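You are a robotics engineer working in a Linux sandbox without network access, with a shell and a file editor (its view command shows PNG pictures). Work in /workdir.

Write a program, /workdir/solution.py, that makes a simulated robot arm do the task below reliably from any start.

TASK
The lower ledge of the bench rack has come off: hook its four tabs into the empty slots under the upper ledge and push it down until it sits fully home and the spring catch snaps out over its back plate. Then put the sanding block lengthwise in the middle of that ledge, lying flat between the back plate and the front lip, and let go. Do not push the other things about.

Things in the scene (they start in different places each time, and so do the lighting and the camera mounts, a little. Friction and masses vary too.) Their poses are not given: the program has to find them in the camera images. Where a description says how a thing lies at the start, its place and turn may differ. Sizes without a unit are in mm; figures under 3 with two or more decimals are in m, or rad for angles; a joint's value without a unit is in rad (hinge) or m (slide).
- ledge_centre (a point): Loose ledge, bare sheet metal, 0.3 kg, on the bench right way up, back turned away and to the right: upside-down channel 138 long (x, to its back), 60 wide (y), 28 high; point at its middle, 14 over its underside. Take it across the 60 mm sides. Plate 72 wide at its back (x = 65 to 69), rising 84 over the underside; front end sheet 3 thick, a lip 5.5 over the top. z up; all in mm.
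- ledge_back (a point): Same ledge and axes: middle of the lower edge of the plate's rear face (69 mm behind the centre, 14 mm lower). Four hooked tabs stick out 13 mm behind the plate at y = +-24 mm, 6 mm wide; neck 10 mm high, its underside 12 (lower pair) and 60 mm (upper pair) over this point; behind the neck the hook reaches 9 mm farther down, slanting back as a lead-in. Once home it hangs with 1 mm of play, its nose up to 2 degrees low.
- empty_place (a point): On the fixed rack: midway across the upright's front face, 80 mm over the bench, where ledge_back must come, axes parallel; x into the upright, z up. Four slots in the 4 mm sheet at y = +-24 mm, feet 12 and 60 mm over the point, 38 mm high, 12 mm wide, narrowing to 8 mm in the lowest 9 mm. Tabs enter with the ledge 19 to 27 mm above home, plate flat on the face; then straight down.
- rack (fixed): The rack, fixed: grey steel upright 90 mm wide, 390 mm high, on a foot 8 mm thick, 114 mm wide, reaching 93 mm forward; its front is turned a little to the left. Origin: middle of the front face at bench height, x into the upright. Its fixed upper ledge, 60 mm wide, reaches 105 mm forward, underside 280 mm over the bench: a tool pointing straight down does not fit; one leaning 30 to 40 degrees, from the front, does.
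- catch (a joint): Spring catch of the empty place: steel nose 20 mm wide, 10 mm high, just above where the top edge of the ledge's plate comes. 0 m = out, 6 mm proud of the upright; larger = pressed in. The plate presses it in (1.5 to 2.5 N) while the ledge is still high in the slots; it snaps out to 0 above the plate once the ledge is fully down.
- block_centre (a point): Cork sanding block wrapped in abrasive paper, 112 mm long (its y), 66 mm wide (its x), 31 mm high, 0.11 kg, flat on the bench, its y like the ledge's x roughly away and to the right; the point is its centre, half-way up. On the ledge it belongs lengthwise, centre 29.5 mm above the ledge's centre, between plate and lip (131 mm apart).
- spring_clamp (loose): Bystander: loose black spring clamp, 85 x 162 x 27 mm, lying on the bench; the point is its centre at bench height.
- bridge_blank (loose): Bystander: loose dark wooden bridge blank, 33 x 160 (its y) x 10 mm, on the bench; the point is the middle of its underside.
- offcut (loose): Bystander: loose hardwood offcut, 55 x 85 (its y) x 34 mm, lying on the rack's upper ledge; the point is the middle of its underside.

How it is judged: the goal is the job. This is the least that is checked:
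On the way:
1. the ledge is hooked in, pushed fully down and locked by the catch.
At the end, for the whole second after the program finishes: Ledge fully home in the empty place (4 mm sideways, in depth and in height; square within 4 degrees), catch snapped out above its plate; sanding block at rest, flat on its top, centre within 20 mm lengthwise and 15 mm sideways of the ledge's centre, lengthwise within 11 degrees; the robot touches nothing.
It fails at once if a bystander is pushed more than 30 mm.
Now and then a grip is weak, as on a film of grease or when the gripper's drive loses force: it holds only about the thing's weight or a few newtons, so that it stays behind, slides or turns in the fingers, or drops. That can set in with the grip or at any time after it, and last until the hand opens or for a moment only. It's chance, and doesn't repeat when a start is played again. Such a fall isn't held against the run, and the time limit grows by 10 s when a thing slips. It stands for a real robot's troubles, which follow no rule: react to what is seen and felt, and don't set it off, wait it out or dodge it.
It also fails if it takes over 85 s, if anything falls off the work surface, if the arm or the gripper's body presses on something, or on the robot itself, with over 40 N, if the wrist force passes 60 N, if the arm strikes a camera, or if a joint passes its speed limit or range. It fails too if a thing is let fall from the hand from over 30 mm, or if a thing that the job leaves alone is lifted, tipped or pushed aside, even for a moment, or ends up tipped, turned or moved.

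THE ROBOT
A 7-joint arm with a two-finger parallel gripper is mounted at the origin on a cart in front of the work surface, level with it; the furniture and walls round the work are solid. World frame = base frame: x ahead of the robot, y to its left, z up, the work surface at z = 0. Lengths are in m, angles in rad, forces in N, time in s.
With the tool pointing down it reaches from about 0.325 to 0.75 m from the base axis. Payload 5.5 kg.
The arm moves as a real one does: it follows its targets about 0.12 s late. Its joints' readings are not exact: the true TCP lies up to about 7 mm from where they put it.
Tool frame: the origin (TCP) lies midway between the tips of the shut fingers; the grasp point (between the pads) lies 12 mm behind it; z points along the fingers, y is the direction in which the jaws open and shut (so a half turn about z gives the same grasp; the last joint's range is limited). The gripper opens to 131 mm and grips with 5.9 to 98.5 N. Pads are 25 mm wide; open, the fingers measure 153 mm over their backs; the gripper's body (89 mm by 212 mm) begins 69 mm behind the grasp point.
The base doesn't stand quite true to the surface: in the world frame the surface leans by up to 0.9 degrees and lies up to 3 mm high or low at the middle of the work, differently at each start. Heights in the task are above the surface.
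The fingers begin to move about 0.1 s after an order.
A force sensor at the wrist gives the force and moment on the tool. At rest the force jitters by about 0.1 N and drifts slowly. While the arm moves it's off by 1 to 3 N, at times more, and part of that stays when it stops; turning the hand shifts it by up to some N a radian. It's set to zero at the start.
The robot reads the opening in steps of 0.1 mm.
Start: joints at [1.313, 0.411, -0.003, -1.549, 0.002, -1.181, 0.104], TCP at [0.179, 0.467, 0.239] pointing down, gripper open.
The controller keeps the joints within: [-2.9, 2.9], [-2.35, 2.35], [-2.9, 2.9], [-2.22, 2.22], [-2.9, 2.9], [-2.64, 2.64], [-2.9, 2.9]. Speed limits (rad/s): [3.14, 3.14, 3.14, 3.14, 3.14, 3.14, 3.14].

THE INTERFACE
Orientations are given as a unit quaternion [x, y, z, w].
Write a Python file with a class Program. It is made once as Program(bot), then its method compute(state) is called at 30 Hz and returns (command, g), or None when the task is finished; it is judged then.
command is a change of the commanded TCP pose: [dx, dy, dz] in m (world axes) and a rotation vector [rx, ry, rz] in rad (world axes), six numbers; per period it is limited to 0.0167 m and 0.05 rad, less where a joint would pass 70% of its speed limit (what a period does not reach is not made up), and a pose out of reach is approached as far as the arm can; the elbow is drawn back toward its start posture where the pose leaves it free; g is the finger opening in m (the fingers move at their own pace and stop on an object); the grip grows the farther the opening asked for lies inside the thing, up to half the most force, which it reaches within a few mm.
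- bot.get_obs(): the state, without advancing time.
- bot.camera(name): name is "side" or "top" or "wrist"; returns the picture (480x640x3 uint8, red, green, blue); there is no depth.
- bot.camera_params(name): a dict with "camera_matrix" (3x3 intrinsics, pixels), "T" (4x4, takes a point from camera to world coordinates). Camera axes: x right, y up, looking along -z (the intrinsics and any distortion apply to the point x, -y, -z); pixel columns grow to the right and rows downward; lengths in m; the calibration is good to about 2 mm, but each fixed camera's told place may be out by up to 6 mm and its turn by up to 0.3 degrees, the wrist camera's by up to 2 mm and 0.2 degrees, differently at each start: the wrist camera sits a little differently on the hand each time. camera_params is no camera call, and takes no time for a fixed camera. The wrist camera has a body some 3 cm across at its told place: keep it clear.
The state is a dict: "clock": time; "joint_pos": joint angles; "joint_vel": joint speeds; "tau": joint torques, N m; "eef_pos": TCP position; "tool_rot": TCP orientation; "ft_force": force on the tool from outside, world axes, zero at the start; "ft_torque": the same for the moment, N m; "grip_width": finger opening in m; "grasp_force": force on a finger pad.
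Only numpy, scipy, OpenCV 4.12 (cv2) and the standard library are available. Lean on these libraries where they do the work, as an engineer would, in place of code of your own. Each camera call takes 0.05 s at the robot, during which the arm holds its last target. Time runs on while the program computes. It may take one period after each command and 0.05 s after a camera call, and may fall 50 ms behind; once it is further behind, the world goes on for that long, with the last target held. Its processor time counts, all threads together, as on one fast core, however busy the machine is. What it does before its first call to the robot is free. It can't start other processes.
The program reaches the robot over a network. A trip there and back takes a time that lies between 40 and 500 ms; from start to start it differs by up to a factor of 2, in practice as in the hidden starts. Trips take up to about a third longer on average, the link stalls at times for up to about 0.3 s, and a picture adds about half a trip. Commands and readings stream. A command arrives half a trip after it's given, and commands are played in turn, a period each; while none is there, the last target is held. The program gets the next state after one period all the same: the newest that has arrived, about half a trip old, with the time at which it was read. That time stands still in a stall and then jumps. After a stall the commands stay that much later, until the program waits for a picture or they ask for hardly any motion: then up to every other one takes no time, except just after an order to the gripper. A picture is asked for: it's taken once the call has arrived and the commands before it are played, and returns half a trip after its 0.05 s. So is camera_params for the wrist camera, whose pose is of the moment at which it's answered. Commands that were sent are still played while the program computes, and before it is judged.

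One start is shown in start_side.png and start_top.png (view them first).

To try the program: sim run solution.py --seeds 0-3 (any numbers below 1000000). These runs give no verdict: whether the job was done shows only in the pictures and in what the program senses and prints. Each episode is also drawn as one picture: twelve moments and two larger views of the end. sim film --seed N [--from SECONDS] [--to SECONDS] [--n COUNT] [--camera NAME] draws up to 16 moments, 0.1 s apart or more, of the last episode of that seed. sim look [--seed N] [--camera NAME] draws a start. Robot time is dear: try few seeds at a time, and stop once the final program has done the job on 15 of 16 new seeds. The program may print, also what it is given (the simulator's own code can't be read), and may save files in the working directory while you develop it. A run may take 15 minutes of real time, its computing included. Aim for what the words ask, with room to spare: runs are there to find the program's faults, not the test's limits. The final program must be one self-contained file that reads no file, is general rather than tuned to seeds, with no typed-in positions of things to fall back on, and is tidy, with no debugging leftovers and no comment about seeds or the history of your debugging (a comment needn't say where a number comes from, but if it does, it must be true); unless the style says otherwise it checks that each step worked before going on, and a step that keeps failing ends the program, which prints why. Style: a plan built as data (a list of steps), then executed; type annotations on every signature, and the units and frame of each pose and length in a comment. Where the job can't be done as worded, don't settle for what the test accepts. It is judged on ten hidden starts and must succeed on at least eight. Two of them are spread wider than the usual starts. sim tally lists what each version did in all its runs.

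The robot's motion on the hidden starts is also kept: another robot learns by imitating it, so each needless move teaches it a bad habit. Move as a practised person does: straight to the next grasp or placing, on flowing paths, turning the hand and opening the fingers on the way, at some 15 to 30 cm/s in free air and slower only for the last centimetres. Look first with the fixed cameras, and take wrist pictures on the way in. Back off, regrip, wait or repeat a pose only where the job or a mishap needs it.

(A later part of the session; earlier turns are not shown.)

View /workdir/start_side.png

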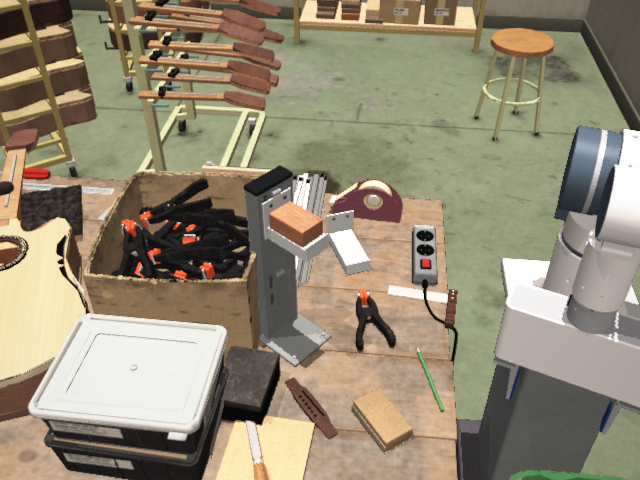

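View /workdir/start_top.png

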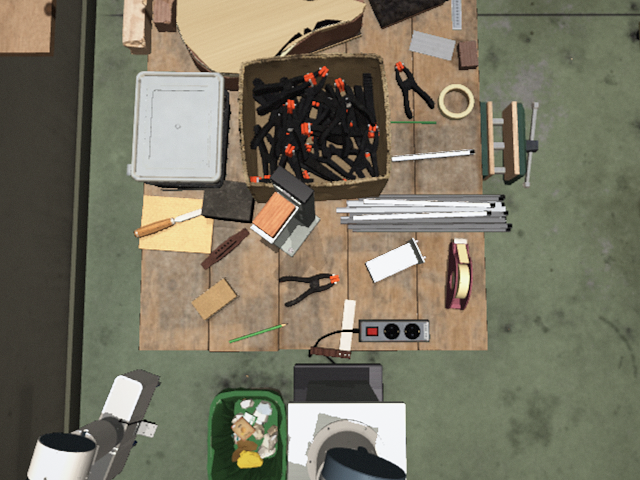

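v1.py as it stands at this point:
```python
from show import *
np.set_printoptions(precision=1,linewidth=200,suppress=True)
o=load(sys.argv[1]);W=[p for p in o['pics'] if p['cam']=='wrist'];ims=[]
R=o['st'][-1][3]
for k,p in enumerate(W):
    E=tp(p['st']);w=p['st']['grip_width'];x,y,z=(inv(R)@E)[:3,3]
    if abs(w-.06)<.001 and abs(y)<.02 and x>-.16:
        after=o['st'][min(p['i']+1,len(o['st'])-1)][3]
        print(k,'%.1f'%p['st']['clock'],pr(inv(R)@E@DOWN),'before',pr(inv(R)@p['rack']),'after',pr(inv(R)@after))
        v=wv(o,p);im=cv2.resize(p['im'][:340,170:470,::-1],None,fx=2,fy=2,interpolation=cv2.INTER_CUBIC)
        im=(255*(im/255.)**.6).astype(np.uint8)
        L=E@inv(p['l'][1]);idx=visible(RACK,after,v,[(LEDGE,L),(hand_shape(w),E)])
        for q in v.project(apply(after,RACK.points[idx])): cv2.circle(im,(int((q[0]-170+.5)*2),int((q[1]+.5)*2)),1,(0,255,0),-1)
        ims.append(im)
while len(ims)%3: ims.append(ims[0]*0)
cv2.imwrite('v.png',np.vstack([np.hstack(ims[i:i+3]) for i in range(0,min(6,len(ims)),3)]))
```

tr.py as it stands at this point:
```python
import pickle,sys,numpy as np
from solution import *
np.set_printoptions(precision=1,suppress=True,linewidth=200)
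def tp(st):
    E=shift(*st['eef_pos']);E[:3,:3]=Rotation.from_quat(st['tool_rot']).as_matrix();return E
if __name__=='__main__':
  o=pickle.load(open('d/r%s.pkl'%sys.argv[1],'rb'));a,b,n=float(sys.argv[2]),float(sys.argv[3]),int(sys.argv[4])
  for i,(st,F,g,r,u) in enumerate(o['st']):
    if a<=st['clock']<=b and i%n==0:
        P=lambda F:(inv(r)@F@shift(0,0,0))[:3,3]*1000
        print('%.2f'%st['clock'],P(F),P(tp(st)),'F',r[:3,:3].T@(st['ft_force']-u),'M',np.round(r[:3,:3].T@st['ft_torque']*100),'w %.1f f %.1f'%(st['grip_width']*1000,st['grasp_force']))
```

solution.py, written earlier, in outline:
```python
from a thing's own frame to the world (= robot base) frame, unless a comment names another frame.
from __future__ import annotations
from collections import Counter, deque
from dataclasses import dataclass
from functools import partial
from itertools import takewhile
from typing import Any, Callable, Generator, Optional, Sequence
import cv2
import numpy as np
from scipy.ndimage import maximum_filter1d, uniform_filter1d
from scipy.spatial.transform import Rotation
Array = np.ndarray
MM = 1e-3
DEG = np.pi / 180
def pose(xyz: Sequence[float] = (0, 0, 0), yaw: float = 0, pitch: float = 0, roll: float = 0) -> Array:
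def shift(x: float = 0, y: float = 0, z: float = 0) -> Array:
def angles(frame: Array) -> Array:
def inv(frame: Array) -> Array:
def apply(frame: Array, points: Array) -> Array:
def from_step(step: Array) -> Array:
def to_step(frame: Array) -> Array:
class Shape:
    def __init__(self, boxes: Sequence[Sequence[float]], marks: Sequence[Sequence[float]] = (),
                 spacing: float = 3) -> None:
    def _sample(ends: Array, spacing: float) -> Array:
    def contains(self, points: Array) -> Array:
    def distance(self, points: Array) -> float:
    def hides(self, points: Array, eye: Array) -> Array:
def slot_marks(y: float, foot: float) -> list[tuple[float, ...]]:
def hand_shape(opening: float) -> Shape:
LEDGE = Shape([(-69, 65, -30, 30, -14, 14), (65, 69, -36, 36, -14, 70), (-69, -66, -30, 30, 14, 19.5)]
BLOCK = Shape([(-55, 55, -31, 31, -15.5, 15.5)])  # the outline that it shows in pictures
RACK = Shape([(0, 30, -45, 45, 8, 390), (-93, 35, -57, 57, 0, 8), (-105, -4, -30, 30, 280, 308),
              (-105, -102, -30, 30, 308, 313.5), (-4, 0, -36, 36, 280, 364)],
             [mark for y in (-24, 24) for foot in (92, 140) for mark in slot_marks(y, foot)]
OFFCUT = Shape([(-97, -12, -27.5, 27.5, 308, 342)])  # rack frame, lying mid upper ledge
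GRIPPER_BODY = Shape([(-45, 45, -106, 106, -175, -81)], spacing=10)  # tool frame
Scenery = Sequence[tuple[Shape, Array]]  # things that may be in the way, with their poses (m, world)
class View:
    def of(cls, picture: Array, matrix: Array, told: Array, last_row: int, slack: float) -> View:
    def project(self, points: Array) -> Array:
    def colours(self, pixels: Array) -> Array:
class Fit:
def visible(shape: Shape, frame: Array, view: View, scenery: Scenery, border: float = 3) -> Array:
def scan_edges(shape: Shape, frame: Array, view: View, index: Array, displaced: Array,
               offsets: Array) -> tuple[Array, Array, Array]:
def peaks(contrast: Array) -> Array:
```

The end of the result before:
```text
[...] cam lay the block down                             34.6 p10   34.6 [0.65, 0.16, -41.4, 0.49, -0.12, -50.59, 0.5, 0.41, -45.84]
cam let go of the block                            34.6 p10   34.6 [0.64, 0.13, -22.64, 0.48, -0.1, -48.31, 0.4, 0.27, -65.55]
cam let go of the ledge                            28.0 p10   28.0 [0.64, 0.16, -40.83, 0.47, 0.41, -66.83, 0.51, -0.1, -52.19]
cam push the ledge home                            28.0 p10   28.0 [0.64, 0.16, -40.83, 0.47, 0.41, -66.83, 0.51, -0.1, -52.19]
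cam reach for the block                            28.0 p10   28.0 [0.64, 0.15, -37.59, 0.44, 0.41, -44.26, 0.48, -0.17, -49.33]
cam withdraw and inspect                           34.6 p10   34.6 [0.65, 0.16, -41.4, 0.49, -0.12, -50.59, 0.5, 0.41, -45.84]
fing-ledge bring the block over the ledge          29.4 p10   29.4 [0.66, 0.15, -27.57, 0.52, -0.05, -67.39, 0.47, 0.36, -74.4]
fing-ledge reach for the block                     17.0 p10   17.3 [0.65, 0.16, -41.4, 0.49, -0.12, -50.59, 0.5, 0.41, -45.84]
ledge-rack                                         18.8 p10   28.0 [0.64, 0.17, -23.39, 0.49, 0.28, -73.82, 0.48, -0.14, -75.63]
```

```bash
cd /workdir && cat > t3.py <<'E'
import sys,pickle,numpy as np,kin
from solution import *
np.set_printoptions(precision=0,suppress=True,linewidth=200)
o=pickle.load(open('d/r37720.pkl','rb'))
class Bot:
    def __init__(s): s.T=kin.fk(kin.Q0)[0];s.w=.06;s.t=0
    def camera_params(s,n): return {'camera_matrix':np.eye(3),'T':s.T@o['mount']}
    def get_obs(s): return dict(clock=s.t,eef_pos=s.T[:3,3],tool_rot=Rotation.from_matrix(s.T[:3,:3]).as_quat(),grip_width=s.w,grasp_force=49,ft_force=np.zeros(3),ft_torque=np.zeros(3))
for name,where,tilt in [('ledge','low',8),('ledge','mid',60),('ledge','rack',85),('ledge','rack',0),('block','rack',40),('block','mid',80),('block','low',1)]:
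    bot=Bot();P=Program(bot);j=P.job;a=P.arm;j.rack=pose((.65,.145,0),-.5);t=getattr(j,name)
    t.frame=t.spot=pose((.52,-.14,t.half_height),-1);g=j.grasp_pose(t);t.grip=inv(t.frame)@g;j.held=t
    if name=='block': j.ledge_home=True;j.ledge.frame=j.rack@HOME
    T={'low':shift(z=.014*(tilt>3))@g,'mid':shift(-.04,.08,.12)@g,'rack':j.rack@shift(-.04,0,.027+.03*(name=='block'))@HOME@t.grip}[where]
    bot.T=a.target=T;a.sense(bot.get_obs());t.frame=pitched(T@inv(t.grip),T@GRASP_POINT,tilt*DEG);t.grip=inv(t.frame)@T
    ref=j.ledge.frame@ON_LEDGE if name=='block' and where=='rack' else t.spot
    L=[]
    for F in j.set_down(): a.command(F);L.append(F)
    print(name,where,tilt,len(L),[tuple(((inv(ref)@F)[:3,3]*1e3).round().astype(int).tolist()) for F in [T]+L[::max(1,len(L)//8)]+L[-1:]])
E
python t3.py; sim run solution.py --seeds 200-207 2>&1 | tail -70
```

```text
ledge low 8 46 [(-22, 0, 13), (-23, 0, 13), (-24, 0, 13), (-26, 0, 13), (-26, 0, 13), (-26, 0, 11), (-25, 0, 6), (-23, 0, 0), (-22, 0, -1), (-22, 0, -1), (-22, 0, -1), (-22, 0, -1)]
ledge mid 60 96 [(-111, 10, 119), (-111, 10, 119), (-98, 7, 97), (-74, 2, 56), (-62, 0, 37), (-62, 0, 31), (-50, 0, 20), (-29, 0, 7), (-23, 0, -1), (-22, 0, -1)]
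ledge rack 85 154 [(-285, 200, 106), (-285, 200, 106), (-312, 152, 115), (-240, 74, 128), (-143, 28, 91), (-82, 0, 41), (-82, 0, 28), (-56, 0, 21), (-26, 0, 3), (-22, 0, -1), (-22, 0, -1)]
ledge rack 0 129 [(-285, 200, 106), (-285, 200, 106), (-319, 165, 110), (-268, 92, 134), (-186, 57, 109), (-100, 27, 77), (-25, 1, 42), (-22, 0, 14), (-22, 0, 0), (-22, 0, -1), (-22, 0, -1)]
block rack 40 65 [(-62, 0, 29), (-62, 0, 29), (-53, 0, 28), (-46, 0, 27), (-46, 0, 25), (-45, 0, 16), (-34, 0, 9), (-24, 0, 3), (-22, 0, 2), (-22, 0, 2), (-22, 0, 2)]
block mid 80 101 [(-111, 10, 122), (-111, 10, 122), (-102, 7, 98), (-84, 3, 53), (-71, 0, 20), (-70, 0, 17), (-65, 0, 8), (-39, 0, 10), (-24, 0, 3), (-22, 0, 2), (-22, 0, 2)]
block low 1 0 [(-22, 0, 2)]
seed 200: ran (27.99 s, 0.96 s of it while the program computed)
  peaks (forces smoothed over 0.04 s; joint_speed as a share of its limit): {'wrist_N': 23.26, 'joint_speed': 0.41}
  printed:
    Could not push the ledge home: the ledge is not fully down.
    Done: the ledge is home; the block is 2 mm along and 0 mm across from its middle.
seed 201: ran (59.13 s, 6.08 s of it while the program computed)
  peaks (forces smoothed over 0.04 s; joint_speed as a share of its limit): {'wrist_N': 16.26, 'joint_speed': 0.41}
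  printed:
    Could not hook the tabs in: the tabs missed the slots.
    Could not push the ledge home: the ledge is not fully down.
    Could not reach for the ledge: the wrist camera does not find the ledge.
    Could not grasp the ledge: the fingers missed the ledge.
    Could not grasp the ledge: the fingers missed the ledge.
    Could not grasp the ledge: the fingers missed the ledge.
    Could not grasp the ledge: the ledge is not lying flat.
    Giving up: the step 'grasp the ledge' has failed 4 times.
seed 202: ran (25.87 s, 0.56 s of it while the program computed)
  peaks (forces smoothed over 0.04 s; joint_speed as a share of its limit): {'wrist_N': 18.46, 'joint_speed': 0.4}
  printed:
    Done: the ledge is home; the block is 0 mm along and 1 mm across from its middle.
seed 203: ran (24.34 s, 0.48 s of it while the program computed)
  peaks (forces smoothed over 0.04 s; joint_speed as a share of its limit): {'wrist_N': 13.24, 'joint_speed': 0.28}
  printed:
    Done: the ledge is home; the block is 0 mm along and 0 mm across from its middle.
seed 204: ran (26.36 s, 0.48 s of it while the program computed)
  peaks (forces smoothed over 0.04 s; joint_speed as a share of its limit): {'wrist_N': 18.31, 'joint_speed': 0.29}
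  printed:
    Done: the ledge is home; the block is 0 mm along and 0 mm across from its middle.
seed 205: ran (24.69 s, 0.46 s of it while the program computed)
  peaks (forces smoothed over 0.04 s; joint_speed as a share of its limit): {'wrist_N': 17.77, 'joint_speed': 0.33}
  printed:
    Done: the ledge is home; the block is 0 mm along and 0 mm across from its middle.
seed 206: ran (24.42 s, 0.45 s of it while the program computed)
  peaks (forces smoothed over 0.04 s; joint_speed as a share of its limit): {'wrist_N': 24.22, 'joint_speed': 0.24}
  printed:
    Done: the ledge is home; the block is 1 mm along and 0 mm across from its middle.
seed 207: ran (25.18 s, 0.6 s of it while the program computed)
  peaks (forces smoothed over 0.04 s; joint_speed as a share of its limit): {'wrist_N': 17.69, 'joint_speed': 0.38}
  printed:
    Done: the ledge is home; the block is 1 mm along and 3 mm across from its middle.
seed 200 drawn, picture: /workdir/pics/film_43_200.png
seed 201 drawn, picture: /workdir/pics/film_43_201.png
seed 202 drawn, picture: /workdir/pics/film_43_202.png
seed 203 drawn, picture: /workdir/pics/film_43_203.png
seed 204 drawn, picture: /workdir/pics/film_43_204.png
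seed 205 drawn, picture: /workdir/pics/film_43_205.png
seed 206 drawn, picture: /workdir/pics/film_43_206.png
seed 207 drawn, picture: /workdir/pics/film_43_207.png
8 run
```

View /workdir/pics/film_43_201.png

```bash
cd /workdir && sim film --seed 201 --from 7 --to 22 --n 16 --camera wrist
```

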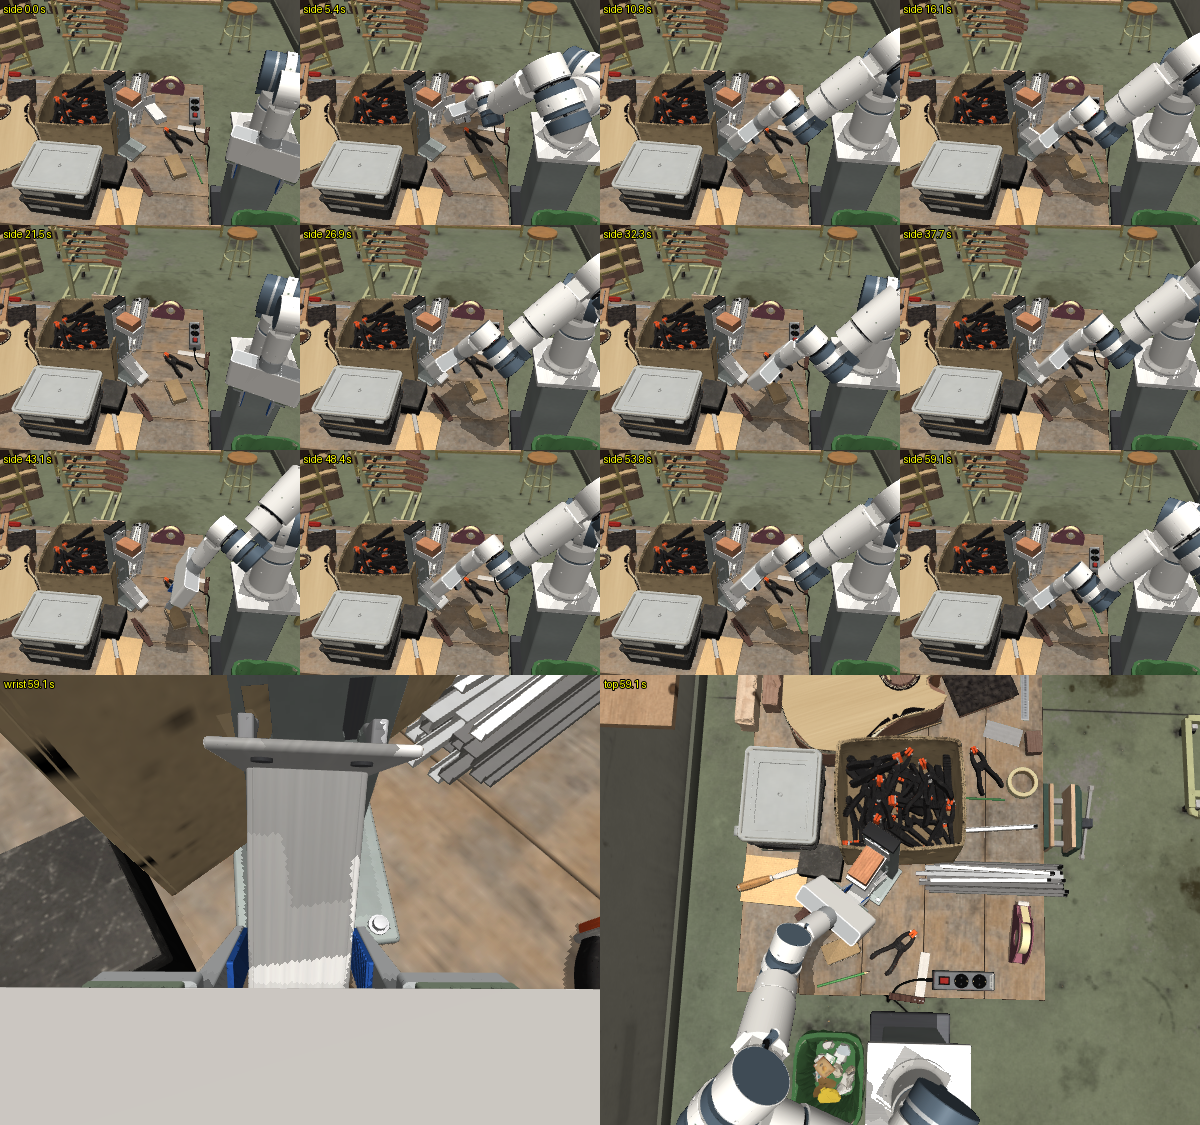

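```text
picture: /workdir/pics/part_5_201.png
```

View /workdir/pics/part_5_201.png

```bash
cd /workdir && sim run dev.py --seeds 200-201 2>&1 | head -90; ls -t d | head -2
```

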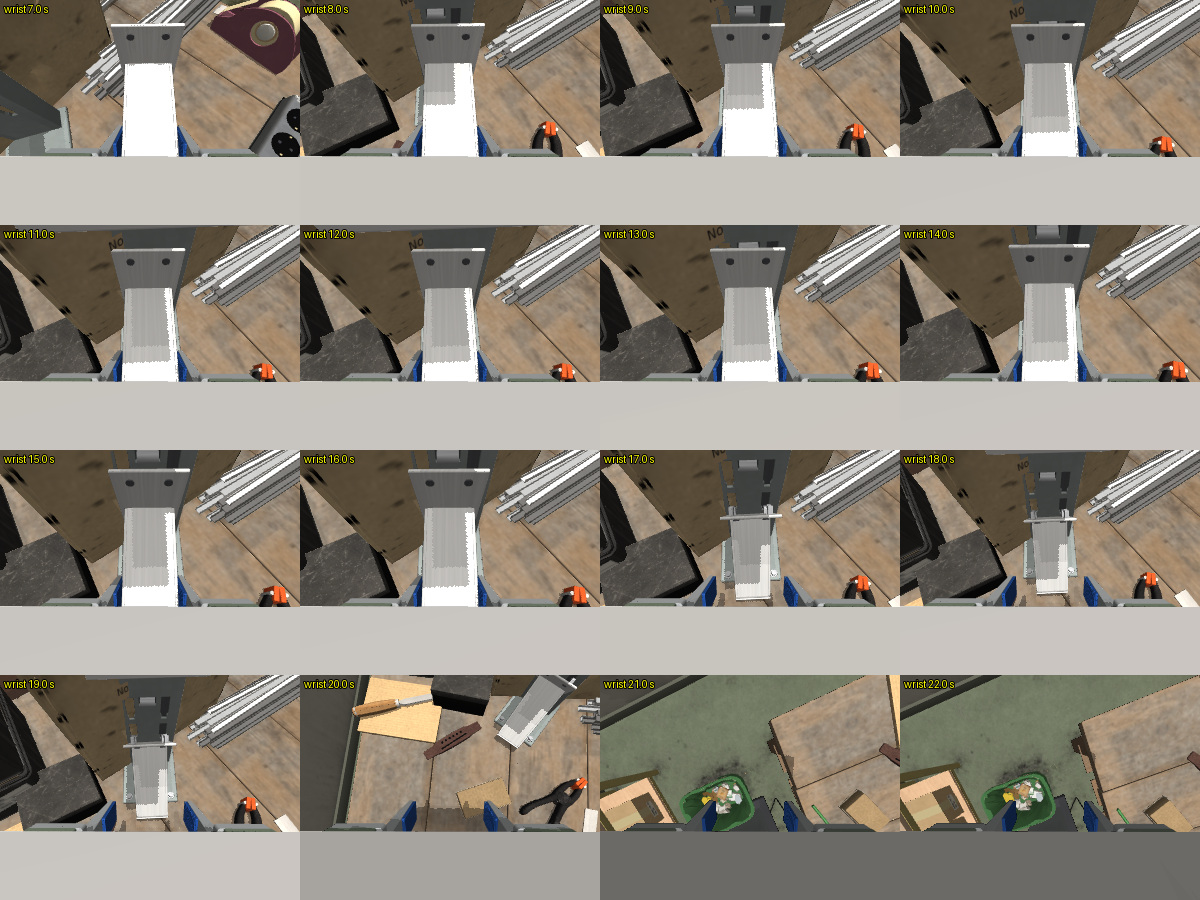

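```text
seed 200: ran (24.73 s, 0.57 s of it while the program computed)
  peaks (forces smoothed over 0.04 s; joint_speed as a share of its limit): {'wrist_N': 17.23, 'joint_speed': 0.41}
  printed:
    d/r70734.pkl
    0.1 survey the bench
       rack 0.62
       ledge 0.75 [417.7 389.7  12.2] -54.0
       block 0.73 [ 505.3 -116.7   13.3] -70.0
    1.0 reach for the ledge
       see the ledge 0.92 [15.6 -4.9 -1.3 -0.1 -0.3  0.1]
    3.9 grasp the ledge
       grasp 0.059955 48.95250800080248
    5.4 bring the ledge before the slots
       load [56.2 56.3 56.2 57.7 56.7]
       see the ledge where it was gripped 0.84 [-1.5  0.1 -0.6  0.1 -0.3  1.3]
       see the slots 0.75 [-2.9  3.2  0.4 -0.6 -0.2  0.6]
    8.0 hook the tabs in
       hook [-1.8 -0.5 23. ]
    10.4 push the ledge home
       see the ledge where it was gripped 0.82 [-0.2 -0.   0.1  0.1 -0.3 -0. ]
       see the slots 0.77 [-0.6  0.2  3.  -0.3 -0.1 -0.3]
       home [ 0.3 -0.6 -0.4] [ 0.3 -0.3  0.2]
    12.3 let go of the ledge
    12.8 reach for the block
       see the block 0.67 [-9.8 -3.1 -1.1  0.  -0.4  0.3]
    15.4 grasp the block
       grasp 0.06384000000000001 49.09327489076986
    16.9 bring the block over the ledge
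       see the block where it was gripped 0.63 [ 0.3  0.2  1.6 -0.  -0.1  0.3]
       see the ledge 0.89 [ 0.9 -1.2 -1.5  0.   0.2 -0.1]
    19.8 lay the block down
       lay -2.8595826682896086
    21.6 let go of the block
    21.9 withdraw and inspect
       see the block on the ledge 0.78 [ 1.5 -0.6  0.3 -0.2  0.9  0.8]
    Done: the ledge is home; the block is 1 mm along and 1 mm across from its middle.
seed 201: ran (55.4 s, 5.94 s of it while the program computed)
  peaks (forces smoothed over 0.04 s; joint_speed as a share of its limit): {'wrist_N': 14.82, 'joint_speed': 0.42}
  printed:
    d/r97432.pkl
    0.1 survey the bench
       rack 0.57
       ledge 0.82 [551.5 -84.4  13.7] -57.0
       block 0.65 [434.  256.2  14.9] -67.0
    0.8 reach for the ledge
       see the ledge 0.79 [  9.6 -13.6  -5.6  -0.   -0.1  -0.1]
    4.1 grasp the ledge
       grasp 0.059955 48.915386547345506
    5.7 bring the ledge before the slots
       load [45.4 74.9 63.  56.7 50.4]
       see the ledge where it was gripped 0.89 [ 0.5 -0.9 -2.3  0.   3.1 -0.1]
       see the slots 0.57 [ 0.4  3.9 -1.1  0.   0.   0.3]
    8.6 hook the tabs in
       hook [-5.6 -1.4 20.7]
    10.7 push the ledge home
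       see the ledge where it was gripped 0.83 [ 0.1  0.2  1.  -0.1 -1.3 -0.3]
       see the slots 0.36 [-0.4  0.2 -3.6 -0.2 -0.1 -0. ]
    Could not push the ledge home: the wrist camera does not find the slots.
    12.9 sort out the mishap
       in hand [77.8 77.5 77.4 75.  72.7 68.5] [-24.    0.6  -1.6] -1.0
    13.6 push the ledge home
       see the ledge where it was gripped 0.81 [ 1.  -0.   4.1 -0.1 -6.5  0. ]
       see the slots 0.49 [ 1.5 -0.5  2.7 -0.1  0.3  0.2]
       home [ 0.3 -0.1  5. ] [-0.5 -6.9 -0.1]
    Could not push the ledge home: the ledge is not fully down.
    16.8 sort out the mishap
       in hand [74.2 74.  74.  73.2 67.2 65.8] [-25.4   0.7  -2.9] -7.0
       again [37.  38.6 36.9 36.4 37.2 36.2 24.1 27.4 23.7 23.2 37.  28.8 26.7 32.4 26.9 29.3 31.7 20.6  8.2 23.3 21.5 17.7 14.  32.5 24.7]
          0.39 0.31 [619.3 170.   79.1] -37.0 -11.0
          0.37 0.29 [618.3 170.9  78.5] -37.0 -6.0
          0.37 0.33 [607.5 170.6  76.8] -30.0 89.0
          0.37 0.30 [618.4 170.2  87.1] -37.0 -13.0
          0.37 0.31 [616.7 171.6  87.7] -37.0 -16.0
          0.36 0.32 [619.6 169.8  86.5] -37.0 -6.0
          0.36 0.26 [604.8 170.2  92.8] -34.0 2.0
          0.33 0.39 [671.8 -89.5  12.3] -85.0 0.0
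       again [41.5 37.9 38.1 36.7 30.5 30.2 34.1 45.8 39.4 20.  38.9 42.2 32.2 38.  33.3 38.3 42.7 27.4 23.3 30.5 26.7 48.9 35.3]
          0.49 0.49 [ 341.  -111.8   13.1] -93.0 0.0
          0.46 0.30 [665.6 157.5  76.1] -70.0 88.0
    23.1 reach for the ledge
       see the ledge 0.13 [ -4.3 -11.5   0.7   0.3   1.3  -1. ]
    Could not reach for the ledge: the wrist camera does not find the ledge.
    27.7 sort out the mishap
       again [24.5 36.  34.4 38.5 37.5 37.7 25.3 16.4 33.5 22.  33.6 32.9 25.4 19.8 27.6 15.5 27.1 21.1  5.2 29.5 21.6 21.5 24.9]
          0.38 0.34 [617.7 170.8  97.5] -35.0 -8.0
          0.38 0.29 [616.4 171.   78.9] -38.0 -1.0
          0.38 0.29 [616.4 171.   79.1] -38.0 -1.0
          0.36 0.24 [659.1 150.   74.1] -69.0 89.0
       again [46.7 49.3 51.5 36.2 29.9 29.5 38.  32.1 38.7 41.6 43.9 45.  33.8 36.9 38.4 40.1 42.1 26.2 24.1 29.7 27.7 48.9 34.4]
          0.52 0.37 [665.4 163.3  64.5] -71.0 93.0
r97432.pkl
r70734.pkl
```

```bash
cd /workdir && python v1.py 97432; python tr.py 97432 9.4 16.8 2 | cut -c1-140
```

View /workdir/v.png

```text
1 8.6 [-132.3   -3.3  113.9   -0.4  -34.8   -0.2] before [ 3.6 -3.5 -1.6 -0.5 -0.4  0. ] after [ 4.   0.5 -2.7 -0.2 -0.3  0.1]
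2 12.5 [-94.8   2.   97.9  -0.9 -38.1   0.6] before [-1.5  0.5 -2.7 -0.2 -0.3  0.1] after [-1.5  0.5 -2.7 -0.2 -0.3  0.1]
3 13.6 [-97.6   1.2  98.2  -0.2 -38.    0.1] before [-1.5  0.5 -2.7 -0.2 -0.3  0.1] after [-1.5  0.5 -2.7 -0.2 -0.3  0.1]
4 16.4 [-94.8   1.4  84.6  -0.1 -37.5   0.1] before [-1.5  0.5 -2.7 -0.2 -0.3  0.1] after [ 0.  0. -0.  0.  0. -0.]
5 17.5 [-94.8   1.4  84.6  -0.1 -37.5   0.1] before [ 0.  0. -0.  0.  0. -0.] after [ 0.  0. -0.  0.  0. -0.]
9.41 [-115.    -0.4  116. ] [-126.8   -0.1  115.4] F [-0.6  0.6 -0.4] M [  1. 139.   2.] w 59.7 f 49.2
9.47 [-112.7    0.   115.9] [-123.6   -0.8  115. ] F [-0.2 -0.2 -0.6] M [ -3. 134.  -0.] w 59.7 f 49.2
9.54 [-110.5    0.4  115.7] [-120.4   -2.   115. ] F [-0.1 -0.5  0.3] M [ -5. 133.  -3.] w 59.7 f 49.2
9.60 [-108.6    0.7  115.6] [-118.    -2.5  115.1] F [-0.8 -0.8 -0.2] M [ -6. 135.  -4.] w 59.7 f 49.2
9.68 [-107.3    0.9  115.6] [-115.2   -2.2  115.8] F [-0.6 -0.1 -0.4] M [ -3. 136.  -0.] w 59.7 f 49.2
9.73 [-106.4    0.9  115.6] [-113.2   -2.2  116.1] F [-0.9 -0.  -0.1] M [ -2. 134.   1.] w 59.7 f 49.2
9.80 [-105.6    0.9  115.6] [-110.9   -2.8  115.9] F [-0.8 -0.6  0. ] M [ -3. 134.  -0.] w 59.7 f 49.2
9.87 [-104.8    0.9  115.6] [-109.    -3.4  115.3] F [ 0.3 -0.6 -0.1] M [ -5. 138.  -4.] w 59.7 f 49.2
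9.93 [-104.     0.9  115.6] [-107.6   -2.9  115. ] F [-0.  -0.4 -0.7] M [ -5. 143.  -3.] w 59.7 f 49.2
10.01 [-103.2    0.9  115.6] [-106.    -1.5  115.7] F [-0.1 -0.   0.1] M [ -1. 142.   0.] w 59.7 f 49.2
10.07 [-102.4    0.9  115.6] [-104.5   -0.9  116.6] F [ 0.1 -0.2  0.1] M [ -4. 135.  -1.] w 59.7 f 49.2
10.14 [-101.6    0.9  115.6] [-102.7    0.1  117.5] F [ 0.2  0.1 -0.5] M [ -4. 142.  -3.] w 59.7 f 49.2
10.20 [-100.8    0.9  115.6] [-101.2    0.9  118.3] F [0.4 0.1 0.4] M [ -2. 129.  -0.] w 59.7 f 49.2
10.27 [-100.     0.9  115.6] [-100.6    1.3  117.8] F [-0.4 -0.1  0.5] M [ -4. 133.  -3.] w 59.7 f 49.2
10.33 [-99.2   0.9 115.6] [-100.8    1.3  116.4] F [-0.6 -0.3 -0.1] M [ -5. 145.  -3.] w 59.7 f 49.2
10.41 [-98.4   0.9 115.6] [-100.5    1.2  115.5] F [-0.9 -0.1  0.1] M [ -3. 142.  -2.] w 59.7 f 49.2
10.47 [-97.6   0.9 115.6] [-100.     0.7  115. ] F [-1.4 -0.7  0.1] M [-12. 150. -11.] w 59.7 f 49.2
10.53 [-96.8   0.9 115.6] [-99.5   0.6 114.5] F [-3.1 -1.2  0.6] M [-21. 167. -26.] w 59.7 f 49.3
10.60 [-96.    0.9 115.6] [-99.1   0.3 113.9] F [-4.8 -2.1  0.7] M [-32. 190. -42.] w 59.7 f 49.3
10.68 [-98.8   0.9 115.6] [-98.6  -0.1 113.5] F [-7.4 -3.1  0.3] M [-48. 243. -55.] w 59.7 f 49.3
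10.73 [-93.2   0.9 115.5] [-92.8  -0.1 113.4] F [-10.3  -3.5  -0. ] M [-58. 292. -69.] w 59.7 f 49.3
10.81 [-93.2   0.9 114.9] [-92.5  -0.2 113.2] F [-13.4  -4.1   0.4] M [-68. 327. -78.] w 59.7 f 49.3
10.87 [-93.2   0.9 113.5] [-92.2  -0.4 113.1] F [-14.4  -5.    0. ] M [-77. 349. -85.] w 59.7 f 49.3
10.94 [-93.2   0.9 111.6] [-92.4  -0.2 113.5] F [-11.8  -5.5  -1.5] M [ -90.  351. -112.] w 59.7 f 49.3
11.01 [-93.2   0.9 109.6] [-92.3  -0.1 113.5] F [-12.5  -5.8  -2.1] M [ -91.  373. -109.] w 59.7 f 49.3
11.07 [-93.2   0.9 107.8] [-92.4   0.  113.5] F [-12.   -6.   -1.8] M [ -93.  363. -114.] w 59.7 f 49.3
11.14 [-93.2   0.9 106.5] [-92.4   0.4 113.3] F [-11.7  -6.7  -1.4] M [-108.  338. -144.] w 59.7 f 49.3
11.21 [-93.2   0.9 105.6] [-92.4   0.7 113.1] F [-12.4  -7.5  -0.6] M [-116.  330. -158.] w 59.7 f 49.3
11.28 [-93.2   0.9 104.7] [-92.2   0.8 112.3] F [-12.8  -8.1   3. ] M [-115.  255. -166.] w 59.7 f 49.3
11.34 [-93.2   0.9 103.9] [-92.2   0.9 110.9] F [-12.9  -8.1   2.9] M [-113.  253. -161.] w 59.7 f 49.3
11.40 [-93.2   0.9 103.1] [-92.2   0.9 109.6] F [-12.2  -7.1   2.5] M [-105.  249. -152.] w 59.7 f 49.3
11.47 [-93.2   0.9 102.3] [-92.2   0.9 108.6] F [-11.6  -6.6   2.6] M [-102.  245. -147.] w 59.7 f 49.3
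11.54 [-93.2   0.9 101.5] [-92.3   1.  107.7] F [-11.7  -6.7   2.7] M [ -98.  240. -138.] w 59.7 f 49.3
11.60 [-93.2   0.9 100.7] [-92.3   1.  107.1] F [-10.4  -6.3   2.3] M [ -94.  229. -135.] w 59.7 f 49.3
11.68 [-93.2   0.9  99.9] [-92.4   1.1 106.3] F [-9.5 -6.   2.3] M [ -88.  225. -127.] w 59.7 f 49.3
11.74 [-93.2   0.9  99.1] [-92.5   1.2 105.6] F [-9.  -5.6  2. ] M [ -84.  220. -120.] w 59.7 f 49.3
11.81 [-93.2   0.9  98.3] [-92.6   1.3 104.8] F [-8.9 -5.3  2.2] M [ -79.  216. -114.] w 59.7 f 49.3
11.88 [-93.2   0.9  97.5] [-92.7   1.3 104.1] F [-8.5 -4.7  2. ] M [ -75.  213. -107.] w 59.7 f 49.3
11.93 [-93.2   0.9  96.7] [-92.7   1.4 103.4] F [-8.  -4.9  1.8] M [ -71.  209. -101.] w 59.7 f 49.3
12.01 [-93.2   0.9  95.9] [-92.8   1.4 102.5] F [-7.8 -4.5  1.7] M [-68. 204. -96.] w 59.7 f 49.3
12.07 [-93.2   0.9  95.1] [-92.8   1.4 101.9] F [-7.8 -4.1  2.8] M [-75. 176. -93.] w 59.7 f 49.3
12.14 [-93.2   0.9  94.3] [-92.6   1.4 101.4] F [-8.3 -4.2  5.1] M [-82. 134. -98.] w 59.7 f 49.3
12.20 [-93.2   0.9 101. ] [-92.5   1.4 101. ] F [-8.5 -4.4  7.2] M [ -87.   94. -102.] w 59.7 f 49.3
12.27 [-93.2   0.9 101. ] [-92.4   1.4 100.5] F [-7.3 -4.3  7.6] M [-88.  65. -98.] w 59.7 f 49.3
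12.68 [-92.7   1.2 101.2] [-93.1   1.  101.4] F [-1.4 -1.5 -0. ] M [-23. 155. -29.] w 59.7 f 49.3
12.75 [-92.7   1.2 101.2] [-93.6   1.  101.5] F [-0.2 -0.9 -0.3] M [-19. 140. -22.] w 59.7 f 49.2
12.82 [-92.7   1.2 101.2] [-94.    0.9 101.6] F [-0.1 -1.  -0.1] M [-17. 136. -18.] w 59.7 f 49.2
12.89 [-92.7   1.2 101.2] [-94.5   0.9 101.6] F [-0.1 -0.8 -0.2] M [-15. 138. -14.] w 59.7 f 49.2
12.95 [-95.4   0.4 101.5] [-94.7   0.8 101.7] F [-0.1 -0.7 -0.2] M [-11. 141. -12.] w 59.7 f 49.2
14.07 [-95.4   0.4 101.6] [-95.5   0.3 101.4] F [-0.  -0.4  0. ] M [ -3. 139.  -1.] w 59.7 f 49.2
14.14 [-95.4   0.4 101.7] [-95.5   0.3 101.4] F [-0.  -0.5 -0. ] M [ -3. 138.  -1.] w 59.7 f 49.2
14.20 [-95.3   0.4 101.5] [-95.5   0.3 101.4] F [ 0.1 -0.3 -0. ] M [ -2. 138.  -2.] w 59.7 f 49.2
14.28 [-95.3   0.4 100.8] [-95.7   0.2 101.4] F [ 0.5 -0.8 -0.1] M [ -6. 137.  -5.] w 59.7 f 49.2
14.34 [-95.3   0.4 100. ] [-96.9   0.9 101.4] F [ 0.4 -0.2  0.1] M [-17. 132. -28.] w 59.7 f 49.3
14.41 [-95.3   0.4  99.2] [-97.3   0.7 101.2] F [-0.6 -0.8  0.1] M [-18. 145. -18.] w 59.7 f 49.2
14.47 [-95.3   0.4  98.4] [-96.5   0.5 101.4] F [-0.2 -0.1  0.9] M [ -4. 123.   0.] w 59.7 f 49.2
14.53 [-95.3   0.4  97.6] [-95.8   0.2 101.2] F [-1.2  0.1  2.5] M [-2. 96.  6.] w 59.7 f 49.2
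14.61 [-95.3   0.4  96.8] [-95.4  -0.1 101.1] F [-2.5  0.4  3.7] M [-4. 83.  5.] w 59.7 f 49.2
14.68 [-95.3   0.4  96. ] [-95.2  -0.2 101.1] F [-2.2  0.3  4.2] M [-9. 61.  2.] w 59.7 f 49.2
14.73 [-95.3   0.4  95.2] [-94.8  -0.1 101.1] F [-1.6 -0.8  4.5] M [-23.  40. -17.] w 59.7 f 49.2
14.80 [-95.3   0.4  94.4] [-94.3   0.3 100.8] F [-1.6 -0.4  6.4] M [-25.   4. -19.] w 59.7 f 49.2
14.87 [-95.3   0.4  93.6] [-93.9   0.3  99.9] F [-2.6 -0.7  9.6] M [-35. -68. -19.] w 59.7 f 49.2
14.94 [-95.3   0.4  92.8] [-93.6   0.2  98.5] F [-1.3 -0.2  9.2] M [-25. -85.  -4.] w 59.7 f 49.3
15.01 [-95.3   0.4  92. ] [-93.4   0.1  97.8] F [-1.1 -0.4  9.5] M [-26. -84.  -9.] w 59.7 f 49.3
15.07 [-95.3   0.4  91.2] [-93.2   0.1  97.1] F [-0.6 -0.5  9.5] M [-29. -94. -10.] w 59.7 f 49.3
15.14 [-95.3   0.4  90.4] [-93.    0.2  96.4] F [-0.5 -0.8  9.5] M [-33. -96. -13.] w 59.7 f 49.3
15.20 [-95.3   0.4  89.6] [-93.    0.2  95.7] F [-0.7 -0.7  9.5] M [-34. -92. -16.] w 59.7 f 49.3
15.27 [-95.3   0.4  88.8] [-92.9   0.2  94.9] F [-0.5 -1.1  9.5] M [-41. -90. -21.] w 59.7 f 49.3
15.34 [-95.3   0.4  88. ] [-93.1   0.3  93.7] F [-0.5 -1.2  9.6] M [-42. -85. -26.] w 59.7 f 49.3
15.40 [-95.3   0.4  87.2] [-93.1   0.3  92.9] F [-1.3 -1.2  8.9] M [-42. -59. -30.] w 59.7 f 49.3
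15.47 [-95.3   0.4  86.7] [-93.2   0.4  92. ] F [-2.  -1.7  8.7] M [-45. -49. -35.] w 59.7 f 49.3
15.54 [-95.3   0.4  86.4] [-93.2   0.5  91. ] F [-2.7 -1.8  8.8] M [-47. -35. -38.] w 59.7 f 49.3
15.61 [-95.3   0.4  86.4] [-93.1   0.5  90.2] F [-2.9 -1.7  8.8] M [-48. -29. -40.] w 59.7 f 49.3
15.68 [-95.3   0.4  86.4] [-93.1   0.6  89.5] F [-3.5 -1.5  8.6] M [-49. -21. -42.] w 59.7 f 49.3
15.74 [-95.3   0.4  86.4] [-93.1   0.6  88.9] F [-4.  -1.6  8.7] M [-50. -16. -45.] w 59.7 f 49.3
15.78 [-95.3   0.4  86.4] [-93.1   0.6  88.7] F [-4.  -1.8  8.6] M [-50. -14. -45.] w 59.7 f 49.3
15.78 [-95.3   0.4  86.4] [-93.1   0.6  88.7] F [-4.  -1.8  8.6] M [-50. -14. -45.] w 59.7 f 49.3
15.94 [-95.3   0.4  86.4] [-92.9   0.7  88.5] F [-2.2 -1.7  7.1] M [-44. -26. -32.] w 59.7 f 49.2
16.01 [-95.3   0.4  86.4] [-92.8   0.7  88.4] F [-2.6 -2.   8.1] M [-51. -37. -43.] w 59.7 f 49.3
16.07 [-95.3   0.4  86.4] [-92.8   0.7  88.2] F [-2.8 -2.3  8.6] M [-52. -45. -43.] w 59.7 f 49.2
16.13 [-94.8   1.4  84.6] [-94.8   1.4  84.7] F [-2.7 -2.3  8.7] M [-51. -47. -42.] w 59.7 f 49.2
16.57 [-94.8   1.4  84.6] [-94.8   1.4  84.6] F [-2.9 -2.4  9.1] M [-56. -51. -47.] w 59.7 f 49.2
16.63 [-94.8   1.4  84.6] [-94.8   1.4  84.6] F [-2.9 -2.4  9.2] M [-56. -51. -47.] w 59.7 f 49.2
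16.71 [-94.8   1.4  84.6] [-94.8   1.4  84.6] F [-3.  -2.3  9.2] M [-55. -50. -47.] w 59.7 f 49.2
16.77 [-94.8   1.4  84.6] [-94.8   1.4  84.6] F [-3.  -2.3  9.2] M [-56. -50. -47.] w 59.7 f 49.2
```

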